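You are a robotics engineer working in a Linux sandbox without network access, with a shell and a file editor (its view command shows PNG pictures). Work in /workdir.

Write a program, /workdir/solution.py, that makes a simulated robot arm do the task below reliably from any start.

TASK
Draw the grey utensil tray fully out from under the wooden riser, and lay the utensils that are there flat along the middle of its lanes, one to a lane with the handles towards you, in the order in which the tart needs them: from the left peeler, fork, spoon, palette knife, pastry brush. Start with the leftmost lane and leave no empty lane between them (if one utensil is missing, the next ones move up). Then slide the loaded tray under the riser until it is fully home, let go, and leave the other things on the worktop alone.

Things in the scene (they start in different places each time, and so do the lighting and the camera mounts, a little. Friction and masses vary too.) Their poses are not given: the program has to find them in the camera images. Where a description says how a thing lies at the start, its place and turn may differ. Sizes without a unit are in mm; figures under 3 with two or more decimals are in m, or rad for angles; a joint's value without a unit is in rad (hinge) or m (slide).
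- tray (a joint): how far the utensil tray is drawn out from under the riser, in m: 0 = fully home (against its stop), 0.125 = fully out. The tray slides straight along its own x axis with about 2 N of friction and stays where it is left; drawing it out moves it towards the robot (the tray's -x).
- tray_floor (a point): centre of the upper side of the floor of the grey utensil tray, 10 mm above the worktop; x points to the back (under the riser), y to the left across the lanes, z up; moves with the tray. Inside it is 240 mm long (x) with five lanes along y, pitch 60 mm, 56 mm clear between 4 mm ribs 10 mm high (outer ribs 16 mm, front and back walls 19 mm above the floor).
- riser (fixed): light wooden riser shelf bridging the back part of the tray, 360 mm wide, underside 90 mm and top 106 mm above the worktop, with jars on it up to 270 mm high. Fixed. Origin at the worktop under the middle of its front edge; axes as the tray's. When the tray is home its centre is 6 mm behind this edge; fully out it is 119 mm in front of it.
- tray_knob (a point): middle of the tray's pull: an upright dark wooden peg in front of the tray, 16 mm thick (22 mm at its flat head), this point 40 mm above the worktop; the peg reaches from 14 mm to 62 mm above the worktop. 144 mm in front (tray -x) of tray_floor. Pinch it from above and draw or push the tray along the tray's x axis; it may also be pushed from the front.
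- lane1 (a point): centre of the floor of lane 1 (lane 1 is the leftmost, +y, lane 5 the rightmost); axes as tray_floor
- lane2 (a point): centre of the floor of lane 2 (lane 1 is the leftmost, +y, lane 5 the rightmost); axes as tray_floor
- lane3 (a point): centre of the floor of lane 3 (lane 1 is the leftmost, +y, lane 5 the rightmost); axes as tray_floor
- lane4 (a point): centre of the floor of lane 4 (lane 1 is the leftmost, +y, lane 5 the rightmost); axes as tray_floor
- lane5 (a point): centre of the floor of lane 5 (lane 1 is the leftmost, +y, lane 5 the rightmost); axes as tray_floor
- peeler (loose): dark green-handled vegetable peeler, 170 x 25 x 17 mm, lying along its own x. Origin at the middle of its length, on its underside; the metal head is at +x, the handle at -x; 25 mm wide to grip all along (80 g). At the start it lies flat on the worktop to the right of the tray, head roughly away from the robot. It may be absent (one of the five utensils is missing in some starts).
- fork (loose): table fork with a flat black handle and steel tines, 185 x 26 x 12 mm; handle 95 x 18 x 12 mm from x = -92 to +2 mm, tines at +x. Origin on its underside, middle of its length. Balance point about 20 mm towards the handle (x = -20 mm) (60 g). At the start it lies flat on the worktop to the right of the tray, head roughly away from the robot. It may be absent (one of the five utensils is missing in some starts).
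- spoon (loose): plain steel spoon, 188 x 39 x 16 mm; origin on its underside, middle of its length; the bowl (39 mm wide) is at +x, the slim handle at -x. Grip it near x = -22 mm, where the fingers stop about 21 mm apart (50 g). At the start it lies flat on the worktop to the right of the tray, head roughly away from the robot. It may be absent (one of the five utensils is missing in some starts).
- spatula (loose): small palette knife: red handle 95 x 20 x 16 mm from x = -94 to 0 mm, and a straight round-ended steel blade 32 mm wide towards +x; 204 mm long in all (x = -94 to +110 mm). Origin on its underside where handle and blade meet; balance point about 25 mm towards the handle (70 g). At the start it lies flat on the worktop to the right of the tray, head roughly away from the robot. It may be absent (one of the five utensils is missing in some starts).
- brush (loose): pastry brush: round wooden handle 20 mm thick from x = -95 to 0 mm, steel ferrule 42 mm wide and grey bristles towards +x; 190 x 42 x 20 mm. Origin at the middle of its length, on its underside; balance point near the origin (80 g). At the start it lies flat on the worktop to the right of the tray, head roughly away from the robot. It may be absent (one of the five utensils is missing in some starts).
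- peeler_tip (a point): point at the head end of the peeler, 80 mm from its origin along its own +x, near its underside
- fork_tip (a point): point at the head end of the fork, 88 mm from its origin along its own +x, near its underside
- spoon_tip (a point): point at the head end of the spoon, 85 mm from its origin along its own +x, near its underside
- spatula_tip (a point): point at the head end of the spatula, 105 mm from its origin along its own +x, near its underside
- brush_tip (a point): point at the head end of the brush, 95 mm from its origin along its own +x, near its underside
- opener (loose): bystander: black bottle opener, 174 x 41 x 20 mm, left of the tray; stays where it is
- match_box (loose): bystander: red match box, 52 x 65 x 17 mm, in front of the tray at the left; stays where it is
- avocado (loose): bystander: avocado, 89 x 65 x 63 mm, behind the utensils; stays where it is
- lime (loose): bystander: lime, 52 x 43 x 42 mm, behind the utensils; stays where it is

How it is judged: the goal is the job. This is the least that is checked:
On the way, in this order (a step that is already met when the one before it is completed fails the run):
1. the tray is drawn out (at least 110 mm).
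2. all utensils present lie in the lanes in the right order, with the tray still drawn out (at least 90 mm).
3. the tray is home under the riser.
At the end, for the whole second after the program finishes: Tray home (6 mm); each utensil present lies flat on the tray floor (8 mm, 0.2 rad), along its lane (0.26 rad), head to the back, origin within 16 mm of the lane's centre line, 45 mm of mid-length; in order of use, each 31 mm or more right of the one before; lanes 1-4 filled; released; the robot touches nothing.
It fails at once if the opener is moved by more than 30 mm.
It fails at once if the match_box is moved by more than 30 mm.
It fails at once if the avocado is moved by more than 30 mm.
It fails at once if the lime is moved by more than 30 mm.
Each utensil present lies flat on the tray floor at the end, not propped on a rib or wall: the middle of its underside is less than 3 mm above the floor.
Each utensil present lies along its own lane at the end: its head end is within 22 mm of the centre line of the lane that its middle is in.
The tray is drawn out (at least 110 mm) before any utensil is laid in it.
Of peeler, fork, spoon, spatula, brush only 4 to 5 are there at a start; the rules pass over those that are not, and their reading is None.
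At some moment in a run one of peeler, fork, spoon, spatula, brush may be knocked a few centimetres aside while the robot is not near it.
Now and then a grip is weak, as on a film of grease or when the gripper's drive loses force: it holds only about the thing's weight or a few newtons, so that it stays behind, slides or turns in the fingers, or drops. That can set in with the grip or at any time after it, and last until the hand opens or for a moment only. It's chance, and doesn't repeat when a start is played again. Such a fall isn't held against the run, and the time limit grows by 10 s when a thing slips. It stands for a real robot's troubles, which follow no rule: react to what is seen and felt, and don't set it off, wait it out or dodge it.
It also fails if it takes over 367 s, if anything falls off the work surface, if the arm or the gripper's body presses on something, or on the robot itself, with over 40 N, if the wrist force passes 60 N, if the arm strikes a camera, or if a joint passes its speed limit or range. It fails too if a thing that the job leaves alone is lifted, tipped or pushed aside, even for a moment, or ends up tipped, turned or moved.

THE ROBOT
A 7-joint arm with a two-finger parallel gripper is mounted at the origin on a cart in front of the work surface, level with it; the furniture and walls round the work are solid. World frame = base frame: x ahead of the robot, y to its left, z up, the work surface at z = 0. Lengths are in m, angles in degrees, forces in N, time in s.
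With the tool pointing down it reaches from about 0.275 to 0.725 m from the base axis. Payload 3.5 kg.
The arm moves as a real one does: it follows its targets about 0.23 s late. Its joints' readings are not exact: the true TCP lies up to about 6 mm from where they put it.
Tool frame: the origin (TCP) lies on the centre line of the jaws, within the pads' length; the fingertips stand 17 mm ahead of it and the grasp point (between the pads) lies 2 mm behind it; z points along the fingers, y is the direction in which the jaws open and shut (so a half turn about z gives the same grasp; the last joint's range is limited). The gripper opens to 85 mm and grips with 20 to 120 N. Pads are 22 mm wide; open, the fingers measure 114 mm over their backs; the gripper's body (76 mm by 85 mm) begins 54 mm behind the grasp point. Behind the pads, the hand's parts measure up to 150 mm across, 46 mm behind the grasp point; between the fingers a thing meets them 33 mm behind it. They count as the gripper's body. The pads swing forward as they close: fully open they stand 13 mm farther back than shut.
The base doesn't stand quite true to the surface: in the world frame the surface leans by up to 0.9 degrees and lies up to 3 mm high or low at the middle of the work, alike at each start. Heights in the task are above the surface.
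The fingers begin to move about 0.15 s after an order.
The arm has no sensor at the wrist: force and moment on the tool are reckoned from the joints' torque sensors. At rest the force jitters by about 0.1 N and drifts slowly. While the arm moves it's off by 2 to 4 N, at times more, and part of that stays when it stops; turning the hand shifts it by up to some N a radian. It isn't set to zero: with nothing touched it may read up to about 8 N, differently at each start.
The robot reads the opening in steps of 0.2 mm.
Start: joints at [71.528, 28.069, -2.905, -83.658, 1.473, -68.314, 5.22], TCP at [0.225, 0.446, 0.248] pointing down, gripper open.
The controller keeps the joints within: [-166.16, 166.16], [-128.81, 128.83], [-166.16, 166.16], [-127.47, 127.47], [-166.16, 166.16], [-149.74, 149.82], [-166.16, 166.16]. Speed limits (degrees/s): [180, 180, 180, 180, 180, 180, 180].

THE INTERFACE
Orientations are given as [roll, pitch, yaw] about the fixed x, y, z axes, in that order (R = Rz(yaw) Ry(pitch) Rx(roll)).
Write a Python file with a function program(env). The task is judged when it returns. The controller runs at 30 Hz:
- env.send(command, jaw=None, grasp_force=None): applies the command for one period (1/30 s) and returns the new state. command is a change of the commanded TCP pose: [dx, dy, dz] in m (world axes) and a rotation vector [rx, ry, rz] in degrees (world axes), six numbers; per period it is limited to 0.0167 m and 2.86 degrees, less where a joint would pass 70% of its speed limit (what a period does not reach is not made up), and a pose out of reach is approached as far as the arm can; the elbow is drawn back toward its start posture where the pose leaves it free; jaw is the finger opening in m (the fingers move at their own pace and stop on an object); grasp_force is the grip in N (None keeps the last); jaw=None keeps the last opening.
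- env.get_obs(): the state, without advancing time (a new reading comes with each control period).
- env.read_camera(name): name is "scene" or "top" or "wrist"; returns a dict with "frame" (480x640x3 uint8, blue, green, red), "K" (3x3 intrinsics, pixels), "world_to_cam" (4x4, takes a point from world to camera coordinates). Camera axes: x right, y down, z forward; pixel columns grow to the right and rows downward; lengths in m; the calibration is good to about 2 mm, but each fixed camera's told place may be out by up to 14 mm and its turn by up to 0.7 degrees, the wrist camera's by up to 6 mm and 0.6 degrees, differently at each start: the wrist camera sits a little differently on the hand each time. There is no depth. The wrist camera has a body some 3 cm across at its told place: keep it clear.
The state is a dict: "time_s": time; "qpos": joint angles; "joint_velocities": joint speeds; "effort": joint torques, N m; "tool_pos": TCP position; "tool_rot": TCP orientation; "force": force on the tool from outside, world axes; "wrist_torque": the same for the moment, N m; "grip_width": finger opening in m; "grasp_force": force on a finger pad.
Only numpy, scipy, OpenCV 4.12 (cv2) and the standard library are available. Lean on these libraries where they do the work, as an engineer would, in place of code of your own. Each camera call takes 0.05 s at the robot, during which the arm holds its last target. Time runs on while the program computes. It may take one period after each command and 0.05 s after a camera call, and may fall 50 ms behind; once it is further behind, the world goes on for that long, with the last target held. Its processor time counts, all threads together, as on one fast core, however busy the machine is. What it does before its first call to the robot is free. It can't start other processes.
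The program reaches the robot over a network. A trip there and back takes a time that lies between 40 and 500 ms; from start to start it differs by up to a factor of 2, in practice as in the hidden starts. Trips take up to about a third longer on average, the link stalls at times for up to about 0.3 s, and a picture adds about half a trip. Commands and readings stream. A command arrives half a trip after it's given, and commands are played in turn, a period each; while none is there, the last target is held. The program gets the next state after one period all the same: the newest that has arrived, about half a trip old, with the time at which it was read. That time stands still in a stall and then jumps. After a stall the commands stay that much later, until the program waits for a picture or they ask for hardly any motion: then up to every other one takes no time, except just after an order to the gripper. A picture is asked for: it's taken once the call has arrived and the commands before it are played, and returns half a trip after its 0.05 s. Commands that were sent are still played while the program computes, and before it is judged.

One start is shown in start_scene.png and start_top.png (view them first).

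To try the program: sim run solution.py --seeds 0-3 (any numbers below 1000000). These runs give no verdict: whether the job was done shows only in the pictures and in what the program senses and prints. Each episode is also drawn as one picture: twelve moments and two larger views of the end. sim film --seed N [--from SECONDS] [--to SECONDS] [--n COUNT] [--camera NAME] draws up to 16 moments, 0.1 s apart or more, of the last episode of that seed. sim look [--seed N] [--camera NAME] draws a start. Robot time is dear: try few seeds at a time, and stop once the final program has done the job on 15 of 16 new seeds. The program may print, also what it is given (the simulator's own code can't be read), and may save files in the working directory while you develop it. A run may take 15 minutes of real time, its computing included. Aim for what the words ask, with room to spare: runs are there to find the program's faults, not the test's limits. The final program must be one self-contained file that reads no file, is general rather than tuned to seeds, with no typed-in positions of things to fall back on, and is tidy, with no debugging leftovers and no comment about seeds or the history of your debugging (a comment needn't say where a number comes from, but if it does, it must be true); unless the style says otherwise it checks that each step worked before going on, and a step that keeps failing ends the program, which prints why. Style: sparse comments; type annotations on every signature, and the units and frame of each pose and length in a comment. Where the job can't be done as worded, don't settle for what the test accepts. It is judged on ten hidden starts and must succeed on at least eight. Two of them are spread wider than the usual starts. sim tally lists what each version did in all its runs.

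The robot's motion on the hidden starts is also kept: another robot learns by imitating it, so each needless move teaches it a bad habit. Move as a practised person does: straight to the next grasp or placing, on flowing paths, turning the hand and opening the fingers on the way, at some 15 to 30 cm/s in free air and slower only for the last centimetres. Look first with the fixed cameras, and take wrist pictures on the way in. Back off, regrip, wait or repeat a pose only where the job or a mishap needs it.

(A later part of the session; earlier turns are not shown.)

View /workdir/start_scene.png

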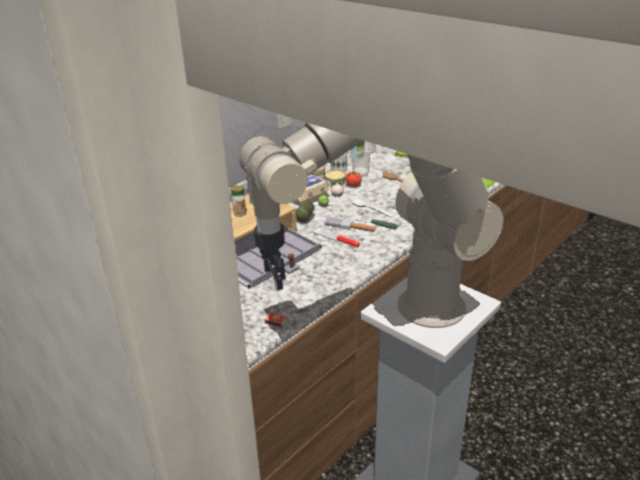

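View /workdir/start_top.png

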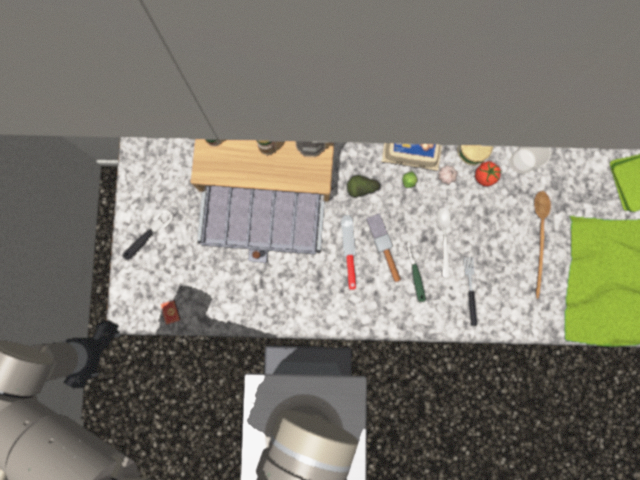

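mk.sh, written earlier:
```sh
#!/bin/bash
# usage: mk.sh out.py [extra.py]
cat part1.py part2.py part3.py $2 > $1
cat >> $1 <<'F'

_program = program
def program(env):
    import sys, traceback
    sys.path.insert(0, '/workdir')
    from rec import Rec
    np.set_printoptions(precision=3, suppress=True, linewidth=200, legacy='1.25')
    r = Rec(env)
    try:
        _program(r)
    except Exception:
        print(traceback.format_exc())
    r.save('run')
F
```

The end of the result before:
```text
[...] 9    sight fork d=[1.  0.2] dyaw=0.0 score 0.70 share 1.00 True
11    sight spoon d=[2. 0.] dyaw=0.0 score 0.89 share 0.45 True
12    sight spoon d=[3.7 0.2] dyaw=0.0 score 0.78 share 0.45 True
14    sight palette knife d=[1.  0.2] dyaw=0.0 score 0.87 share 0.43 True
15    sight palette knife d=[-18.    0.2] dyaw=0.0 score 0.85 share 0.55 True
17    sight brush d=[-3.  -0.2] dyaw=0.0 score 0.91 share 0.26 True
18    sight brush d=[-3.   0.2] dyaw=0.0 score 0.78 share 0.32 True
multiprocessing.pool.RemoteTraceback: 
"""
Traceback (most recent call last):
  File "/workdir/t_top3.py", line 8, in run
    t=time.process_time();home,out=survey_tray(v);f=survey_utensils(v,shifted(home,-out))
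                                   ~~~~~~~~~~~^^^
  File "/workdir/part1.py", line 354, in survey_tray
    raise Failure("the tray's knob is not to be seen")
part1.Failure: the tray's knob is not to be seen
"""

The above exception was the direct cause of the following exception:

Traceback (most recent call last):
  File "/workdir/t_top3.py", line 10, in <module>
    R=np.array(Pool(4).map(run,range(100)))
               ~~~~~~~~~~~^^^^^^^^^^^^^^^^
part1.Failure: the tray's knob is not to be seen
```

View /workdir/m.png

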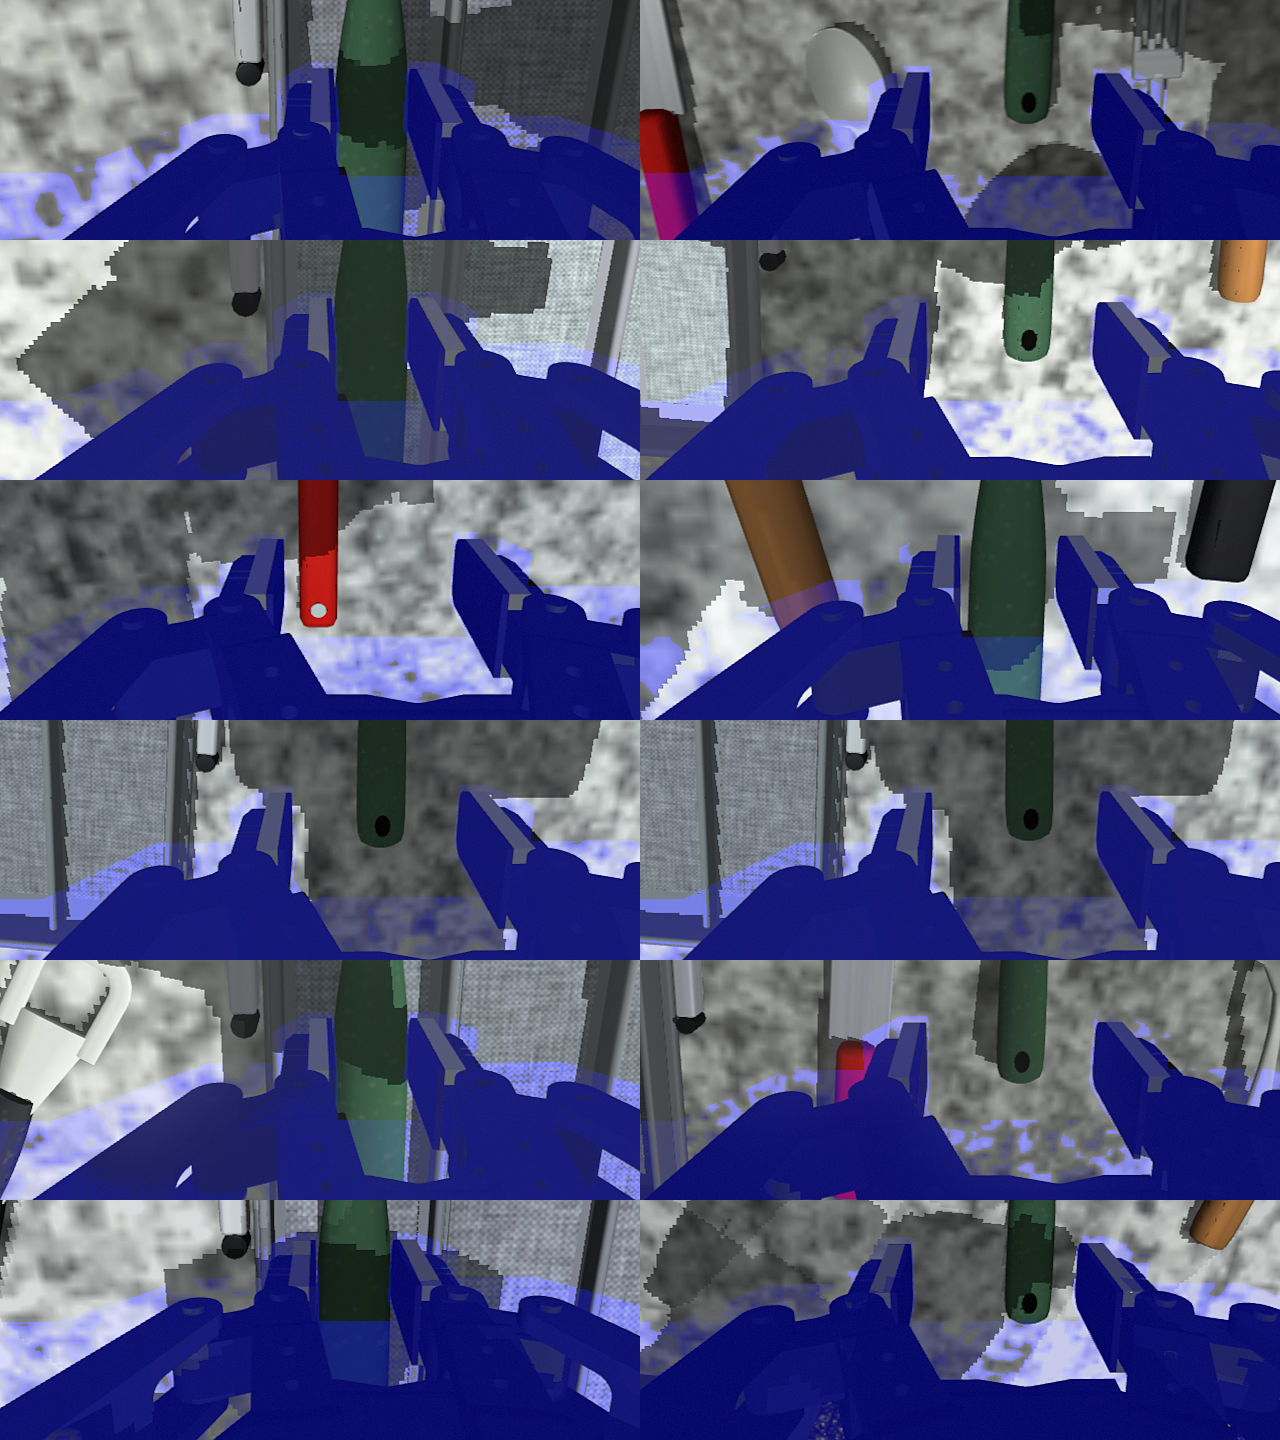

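```bash
cd /workdir && cat part1.py
```

```bash
cd /workdir && cat part2.py
```

```bash
cd /workdir && cat part3.py
```

```bash
cd /workdir && ls; cat mk.sh rec.py t_top3.py replay.py show.py; ls data; sim tally
```

```text
"""Draw out the utensil tray, lay the utensils in its lanes and slide it home.

Lengths are in m and angles in rad unless a comment says otherwise. A "pose" is
[x, y, yaw] in the world frame; a "height" is measured up from the worktop.
"""
from __future__ import annotations

from collections import Counter
from dataclasses import dataclass
from typing import Any, Callable, Optional, Sequence

import cv2
import numpy as np
from scipy.optimize import least_squares, minimize
from scipy.spatial.transform import Rotation

Array = np.ndarray
cv2.setNumThreads(1)

# Tray and riser, m, tray frame (origin at the middle of the floor, x to the back).
TRAVEL = 0.125
HOME_BEHIND_EDGE = 0.006
KNOB_X = -0.144
LANE_PITCH = 0.060
TRAY_HALF = (0.126, 0.156)
RISER_HALF_WIDTH = 0.180
# Heights, m above the worktop.
FLOOR, RIB_TOP, WALL_TOP, KNOB_TOP, RISER_UNDERSIDE = 0.010, 0.020, 0.029, 0.062, 0.090

GRIP_FORCE = 22.0  # N
PAD_CORNER_X = 0.0095  # m, tool x of a pad's rounded tip corner
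# The worktop's lean, the same at each start: z = WORKTOP . [x, y, 1], m, world; measured by touch.
WORKTOP = np.array([0.0088, -0.0003, -0.0030])
MM = 0.001  # m, also the pixel size of the top-down maps
WARP = cv2.WARP_INVERSE_MAP | cv2.INTER_LINEAR


class Failure(Exception):
    """A step that could not be done."""


@dataclass(frozen=True)
class Kind:
    """A utensil's shape; lengths in m in its own frame (x towards the head)."""

    name: str
    profile: tuple[tuple[int, float], ...]  # (x, width), mm
    handle_end: float
    grip_x: float
    grip_width: float
    thickness: float
    tip_height: float  # of the fingertips above its underside when gripped

    def outline(self, start: float = -1.0, end: float = 1.0) -> Array:
        """Outline of the part from x = start to x = end; m, own frame."""
        side = np.array([(x * MM, w * MM / 2) for x, w in self.profile if start - 1e-6 <= x * MM <= end + 1e-6])
        return np.vstack([side, side[::-1] * [1, -1]])

    def half_width(self, x: Array) -> Array:
        """Half its width at x, negative beyond its ends; m."""
        return np.interp(x / MM, *np.array(self.profile).T, left=-99, right=-99) * MM / 2

    @property
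    def middle_x(self) -> float:
        return (self.profile[0][0] + self.profile[-1][0]) * MM / 2


KINDS = (
    Kind("peeler", ((-85, 10), (-80, 20), (-60, 24), (-25, 25), (0, 22), (21, 15), (22, 13), (75, 13), (85, 2)),
         0.021, -0.020, 0.025, 0.017, 0.0055),
    Kind("fork", ((-92, 18), (2, 18), (3, 7), (44, 7), (45, 26), (60, 26), (93, 26)), 0.002, -0.020, 0.018, 0.012, 0.003),
    Kind("spoon", ((-94, 10), (-90, 17), (-60, 14), (-20, 9), (15, 6), (28, 8), (36, 22), (48, 35), (62, 39),
                   (76, 34), (88, 21), (94, 6)), 0.028, -0.022, 0.025, 0.016, 0.003),
    Kind("palette knife", ((-94, 20), (0, 20), (1, 30), (95, 32), (105, 24), (110, 8)), 0.0, -0.025, 0.020, 0.016, 0.004),
    Kind("brush", ((-95, 16), (-91, 20), (0, 20), (1, 42), (95, 42)), 0.0, -0.017, 0.020, 0.020, 0.004),
)
PEELER, FORK, SPOON, KNIFE, BRUSH = KINDS


def worktop_z(xy: Array) -> float:
    """World z (m) of the worktop under a world point."""
    return float(WORKTOP @ [xy[0], xy[1], 1])


def wrap(angle: float) -> float:
    return (angle + np.pi) % (2 * np.pi) - np.pi


def turn(yaw: float) -> Array:
    return np.array([[np.cos(yaw), -np.sin(yaw)], [np.sin(yaw), np.cos(yaw)]])


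def to_world(pose: Array, points: Any) -> Array:
    """Points (m) given in the frame of pose, in the world frame."""
    return np.asarray(points, float) @ turn(pose[2]).T + pose[:2]


def to_local(pose: Array, points: Any) -> Array:
    """World points (m) in the frame of pose."""
    return (np.asarray(points, float) - pose[:2]) @ turn(pose[2])


def shifted(pose: Array, x: float, y: float = 0.0) -> Array:
    """The pose moved by (x, y), m in its own frame."""
    return np.append(to_world(pose, [x, y]), pose[2])


def box(x0: float, x1: float, half_y: float) -> Array:
    return np.array([[x0, -half_y], [x1, -half_y], [x1, half_y], [x0, half_y]])


def narrowed(outline: Array, by: float) -> Array:
    return outline - np.sign(outline) * [0, by]


def ramp(value: Any, zero: float, one: float) -> Any:
    return np.clip((value - zero) / (one - zero), 0, 1)


def blur(image: Array, sigma: float) -> Array:
    return cv2.GaussianBlur(image, (0, 0), sigma)


def halved(image: Array) -> Array:
    return cv2.resize(image, None, fx=0.5, fy=0.5, interpolation=cv2.INTER_AREA)


def fill(shape: Sequence[int], polygon: Array) -> Array:
    """Mask of a polygon given in pixels."""
    return cv2.fillPoly(np.zeros(shape[:2], np.uint8), [np.round(polygon * 16).astype(np.int32)], 1, shift=4)


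def grown(mask: Array, pixels: int) -> Array:
    return cv2.dilate(mask, cv2.getStructuringElement(cv2.MORPH_ELLIPSE, (2 * pixels + 1,) * 2))


def standing_out(contrast: Array, least: float) -> Array:
    """0..1: contrast as a share of the strongest nearby, so that haze and shade drop out."""
    nearby = cv2.dilate(cv2.blur(contrast, (5, 5)), np.ones((15, 15), np.uint8))
    return ramp(contrast / np.maximum(nearby, least), 0.3, 0.65)


def fingertip_z(opening: float) -> float:
    """How far the fingertips stand ahead of the TCP (m, tool z) at a jaw opening (m); they swing on a link."""
    return float(np.sqrt(0.05715**2 - (opening / 2 - 0.006) ** 2)) - 0.0398


# ---------------------------------------------------------------- pictures


@dataclass
class View:
    """One picture with its camera; transforms are 4x4, m."""

    frame: Array
    K: Array
    cam_to_world: Array
    clear: Array  # mask of the pixels that the hand does not cover

    def ground_to_pixel(self, height: float) -> Array:
        """Homography from world [x, y] at a height to pixels."""
        lift = np.array([[1, 0, 0], [0, 1, 0], WORKTOP + [0, 0, height], [0, 0, 1]])
        return self.K @ np.linalg.inv(self.cam_to_world)[:3] @ lift


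class Map:
    """Top-down map of a view at one height, a pixel per mm; columns run along world x, rows along y."""

    def __init__(self, view: View, centre: Array, half: Sequence[float], height: float) -> None:
        self.corner = np.asarray(centre[:2]) - half  # m, world
        size = tuple(int(2 * h / MM) for h in half)
        self.to_pixel = view.ground_to_pixel(height) @ [[MM, 0, self.corner[0]], [0, MM, self.corner[1]], [0, 0, 1]]
        self.valid = cv2.warpPerspective(view.clear, self.to_pixel, size, flags=cv2.WARP_INVERSE_MAP) > 0
        picture = cv2.warpPerspective(view.frame, self.to_pixel, size, flags=WARP, borderMode=cv2.BORDER_REPLICATE)
        blue, green, red = cv2.split(cv2.log(picture.astype(np.float32) + 10))
        self.light = (blue + green + red) / 3
        sample = np.log(view.frame[::8, ::8].reshape(-1, 3) + 10.0)
        white = np.median(sample[sample.mean(1) >= np.percentile(sample.mean(1), 70)], axis=0)
        self.redness = red - green - np.float32(white[2] - white[1])
        self.yellowness = green - blue - np.float32(white[1] - white[0])

    def pixels(self, points: Array) -> Array:
        return (points - self.corner) / MM

    def region(self, pose: Array, polygon: Array, margin: int = 0) -> Array:
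        """Mask of a polygon (m, in the frame of pose), grown by a margin in mm."""
        return grown(fill(self.valid.shape, self.pixels(to_world(pose, polygon))), margin) > 0

    def evidence(self, likeness: Array) -> Array:
        """Two cues: a likeness from 0 to 1 where the map is valid, and the validity itself."""
        valid = self.valid.astype(np.float32)
        return cv2.merge([likeness.astype(np.float32) * valid, valid])

    def hue(self, degrees: float, tolerance: float, strength: float) -> Array:
        """Evidence that the colour lies in this direction of the redness-yellowness plane, at least this strongly."""
        c, s = np.float32(np.cos(np.radians(degrees))), np.float32(np.sin(np.radians(degrees)))
        along, across = c * self.redness + s * self.yellowness, c * self.yellowness - s * self.redness
        off = cv2.phase(along, np.abs(across), angleInDegrees=True)
        return self.evidence(standing_out(along * ramp(off, tolerance + 8, tolerance - 4), strength))

    def colourless(self) -> Array:
        return ramp(cv2.magnitude(self.redness, self.yellowness), 0.30, 0.15)

    def slopes(self, sigma: float) -> tuple[Array, Array]:
        """Change of the lightness per mm along world x and y."""
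        light = blur(self.light, sigma)
        return cv2.Sobel(light, -1, 1, 0, scale=1 / 8), cv2.Sobel(light, -1, 0, 1, scale=1 / 8)

    def level(self) -> Array:
        """The median lightness over a hand's breadth."""
        small = cv2.resize(self.light, None, fx=0.125, fy=0.125, interpolation=cv2.INTER_AREA)
        median = cv2.medianBlur(np.uint8(np.clip((small - 3.5) * 120, 0, 255)), 13).astype(np.float32)
        return cv2.resize(median / 120 + 3.5, self.light.shape[::-1])

    def relief(self, sign: int, size: int) -> Array:
        """How much lighter (sign 1) or darker (-1) than its surroundings a thing under size mm across is."""
        light = sign * blur(self.light, 0.8)
        kernel = np.ones((size, size), np.uint8)
        return light - cv2.dilate(cv2.erode(np.where(self.valid, light, 9), kernel), kernel).clip(None, 9)


class Stencil:
    """Weights on shapes and on the rims round them, to be matched against a map of cues."""

    def __init__(self, parts: Sequence[tuple[Array, Any, Any]], rim: int, gap: int = 0) -> None:
        """Each part is a polygon (m, own frame), its weight per cue and its rim's; rim and gap in mm."""
        points = np.vstack([part[0] for part in parts]) / MM
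        low = np.floor(points.min(0)) - rim - 1
        size = (np.ceil(points.max(0)) + rim + 2 - low).astype(int)
        size += size % 2
        self.corner = low * MM  # m, own frame
        self.weights = np.float32(0)
        for polygon, on_shape, on_rim in parts:
            fine = fill(size[::-1] * 4, (polygon / MM - low) * 4 + 1.5)
            for mask, weight in ((fine, on_shape), (grown(fine, 4 * rim) - grown(fine, 4 * gap), on_rim)):
                share = cv2.resize(mask.astype(np.float32), tuple(size), interpolation=cv2.INTER_AREA)
                self.weights = self.weights + np.multiply.outer(share / share.sum(), np.float32(weight))

    def sample(self, image: Array, corner: Array, pose: Array, pad: Any = 0, step: int = 1) -> Array:
        """The image (first pixel at corner, m, world; step mm a pixel) under the stencil laid at pose."""
        origin = (to_world(pose, self.corner + ((step - 1) / 2 - pad * step) * MM) - corner) / (step * MM)
        size = np.array(self.weights.shape[1::-1]) // step + 2 * pad
        return cv2.warpAffine(image, np.c_[turn(pose[2]), origin], tuple(size), flags=WARP)

    def share_in(self, area: Map, pose: Array) -> float:
        """The share of the shape, laid at pose, that falls on the map's valid part."""
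        weights = self.weights[..., 0].clip(0)
        return float(np.vdot(self.sample(area.valid.astype(np.float32), area.corner, pose), weights) / weights.sum())

    def find(self, cues: Array | Callable[[float], Array], area: Map, guess: Array, radius: Any,
             swing: float) -> tuple[Array, float]:
        """Best pose near the guess, and its score.

        radius is one length or one for each of the guess's axes, m; swing is in rad either way.
        The cues are an image on the map, or a function that gives one for a yaw.
        """
        fixed = None if callable(cues) else halved(cues)
        weights, pad = halved(self.weights), np.broadcast_to(np.ceil(np.divide(radius, 2 * MM)), 2).astype(int)
        candidates = []
        for yaw in guess[2] + np.linspace(-swing, swing, 2 * int(np.ceil(swing / 0.07)) + 1):
            pose = np.append(guess[:2], yaw)
            window = self.sample(halved(cues(yaw)) if fixed is None else fixed, area.corner + MM / 2, pose, pad, 2)
            _, score, _, at = cv2.minMaxLoc(cv2.matchTemplate(window, weights, cv2.TM_CCORR))
            candidates.append((score, shifted(pose, *((at - pad) * 2 * MM))))
        start = max(candidates, key=lambda c: c[0])[1]
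        fine = blur(cues(start[2]) if fixed is None else cues, 0.8)
        unit = np.array([MM, MM, 0.015 if swing else 0.0])

        def cost(step: Array) -> float:
            return -float(np.vdot(self.sample(fine, area.corner, start + step * unit), self.weights))

        best = minimize(cost, np.zeros(3), method="Nelder-Mead", bounds=[(-4, 4)] * 3, options={
            "initial_simplex": np.vstack([np.zeros(3), 1.5 * np.eye(3)]), "xatol": 0.1, "fatol": 1e-3})
        return start + best.x * unit, float(-best.fun)


# Weights on the cues of Map.evidence: a thing's colour must fill its shape and stop at its rim.
FILLED, EMPTY = np.array([1.5, -0.5]), np.array([-1.0, 0.0])
HANDLE_STENCILS = {kind: Stencil([(kind.outline(end=kind.handle_end), FILLED, EMPTY)], 5) for kind in (PEELER, FORK, KNIFE)}
# No wood beyond the ends of the brush's handle: that tells it from a wooden spoon.
HANDLE_STENCILS[BRUSH] = Stencil([(BRUSH.outline(end=0.0), FILLED, EMPTY), (box(0.005, 0.030, 0.005), 0.2 * EMPTY, 0 * EMPTY),
                                  (box(-0.125, -0.100, 0.005), 0.2 * EMPTY, 0 * EMPTY)], 5)
# Weights on steel_cues.
STEEL_STENCILS = {
    SPOON: Stencil([(narrowed(SPOON.outline(end=0.028), 0.0015), (0.5, -0.1, 0.15), (0.0, 0.35, 0.0)),
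                    (narrowed(SPOON.outline(start=0.028), 0.0015), (0.25, -0.25, 0.25), (0.0, 0.25, 0.0))], 3),
    FORK: Stencil([(narrowed(FORK.outline(0.003, 0.060), 0.0015), (0.4, -0.2, 0.5), (0.0, 0.6, 0.0))], 3),
}
# Weights on far_spoon_cues.
FAR_SPOON_STENCIL = Stencil([(SPOON.outline(end=0.028), (1.0, 0.5), (0.06, -0.69)),
                             (SPOON.outline(start=0.028) * [1, 0.85], (0.58, 0.26), (-0.32, -0.23))], 7, 2)
KNOB_STENCIL = Stencil([(0.011 * np.array([turn(a)[0] for a in np.arange(24) * np.pi / 12]), FILLED, EMPTY)], 4)
RISER_STENCIL = Stencil([(box(0.0, 0.020, RISER_HALF_WIDTH), -EMPTY, 0 * EMPTY),
                         (box(-0.014, 0.0, RISER_HALF_WIDTH - 0.03), 0.8 * EMPTY, 0 * EMPTY),
                         *((box(0.0, 0.020, 0.007) + [0, side * (RISER_HALF_WIDTH + 0.007)], 0.1 * EMPTY, 0 * EMPTY)
                           for side in (-1, 1))], 1)


def handle_cues(kind: Kind, area: Map, close_up: bool) -> Array:
    """Evidence of the utensil's coloured or black handle."""
    if kind is not FORK:
        return area.hue(*{PEELER: (145, 24, 0.16), KNIFE: (3, 16, 0.4), BRUSH: (45, 23, 0.22)}[kind])
    dark = area.relief(-1, 31) - 0.15 if close_up else area.level() - area.light
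    return area.evidence(standing_out(dark * area.colourless() * area.valid, 0.5))


def steel_cues(area: Map, in_tray: Array) -> Callable[[float], Array]:
    """From near, steel is even along its length, has sharp sides and is lighter than the tray (a mask)."""
    along_x, along_y = area.slopes(0.6)
    usable = cv2.erode(area.valid.astype(np.uint8), np.ones((3, 3), np.uint8)).astype(np.float32)
    colourless = area.colourless()
    light = (ramp(area.relief(1, 45), 0.2, 0.5) * colourless - 0.5) * in_tray * usable

    def cues(yaw: float) -> Array:
        c, s = np.cos(yaw), np.sin(yaw)
        along, across = (np.abs(cv2.addWeighted(along_x, a, along_y, b, 0)) for a, b in ((c, s), (-s, c)))
        even, sharp = ramp(along, 0.02, 0.004) * colourless - 0.35, ramp(across, 0.03, 0.08) - 0.25
        return cv2.merge([even * usable, sharp * usable, light])

    return cues


def far_spoon_cues(area: Map) -> Callable[[float], Array]:
    """From afar the spoon is only a light streak that is even along its length, unlike the speckle."""
    usable = area.valid & (area.colourless() > 0.5)
    along_x, along_y = area.slopes(1.0)
    light = blur(area.light, 1.0) - area.level()
    light = ramp(light / np.median(np.abs(light[usable])), -1.5, 1.0) - 0.55
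    usual = np.median(np.abs(along_x[usable]))

    def cues(yaw: float) -> Array:
        slope = np.abs(cv2.addWeighted(along_x, np.cos(yaw) / usual, along_y, np.sin(yaw) / usual, 0))
        return cv2.merge([(ramp(slope, 2, 0) - 0.5) * usable, light * usable])

    return cues


def find_knob(view: View, guess: Array, radius: float) -> tuple[Array, float]:
    """World [x, y] of the knob's head, and the score."""
    area = Map(view, guess, (radius + 0.03,) * 2, KNOB_TOP)
    pose, score = KNOB_STENCIL.find(area.hue(35, 22, 0.25), area, guess, radius, 0.0)
    return pose[:2], score


def survey_tray(view: View) -> tuple[Array, float]:
    """From the top camera: the tray's pose when home, and how far it is drawn out (m)."""
    middle = np.array([0.6, 0.1, 0.0])  # middle of the search, world
    area = Map(view, middle, (0.25, 0.6), RISER_UNDERSIDE)
    edge, score = RISER_STENCIL.find(area.hue(72, 45, 0.18), area, middle, 0.3, 0.4)
    if score < 0.4:
        raise Failure("the riser is not to be seen")
    knob, score = find_knob(view, shifted(edge, KNOB_X - 0.04), 0.06)
    if score < 0.2:
        raise Failure("the tray's knob is not to be seen")
    along, across = to_local(edge, knob)
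    return shifted(edge, HOME_BEHIND_EDGE, across), HOME_BEHIND_EDGE + KNOB_X - along


def survey_utensils(view: View, tray: Array) -> dict[Kind, tuple[Array, float]]:
    """From the top camera: the best pose and score of each utensil beside the tray (its pose given)."""
    middle = np.array([0.45, tray[1] - 0.36, 0.0])  # middle of the search, m, world
    area = Map(view, middle, (0.28, 0.42), 0.008)
    level = area.level()
    area.valid &= level > np.percentile(level, 70) - 0.6
    area.valid &= ~area.region(tray, box(-TRAY_HALF[0], 1, TRAY_HALF[1]), 5)
    area.valid &= ~area.region(tray, box(-0.02, 1, RISER_HALF_WIDTH), 5)
    found = {}
    for kind in (KNIFE, PEELER, BRUSH, FORK, SPOON):
        if kind is SPOON:
            found[kind] = FAR_SPOON_STENCIL.find(far_spoon_cues(area), area, middle, 0.36, 0.8)
        else:
            found[kind] = HANDLE_STENCILS[kind].find(handle_cues(kind, area, False), area, middle, 0.36, 0.8)
        if found[kind][1] > 0.45:
            area.valid &= ~area.region(found[kind][0], kind.outline(), 2)
    return found
```

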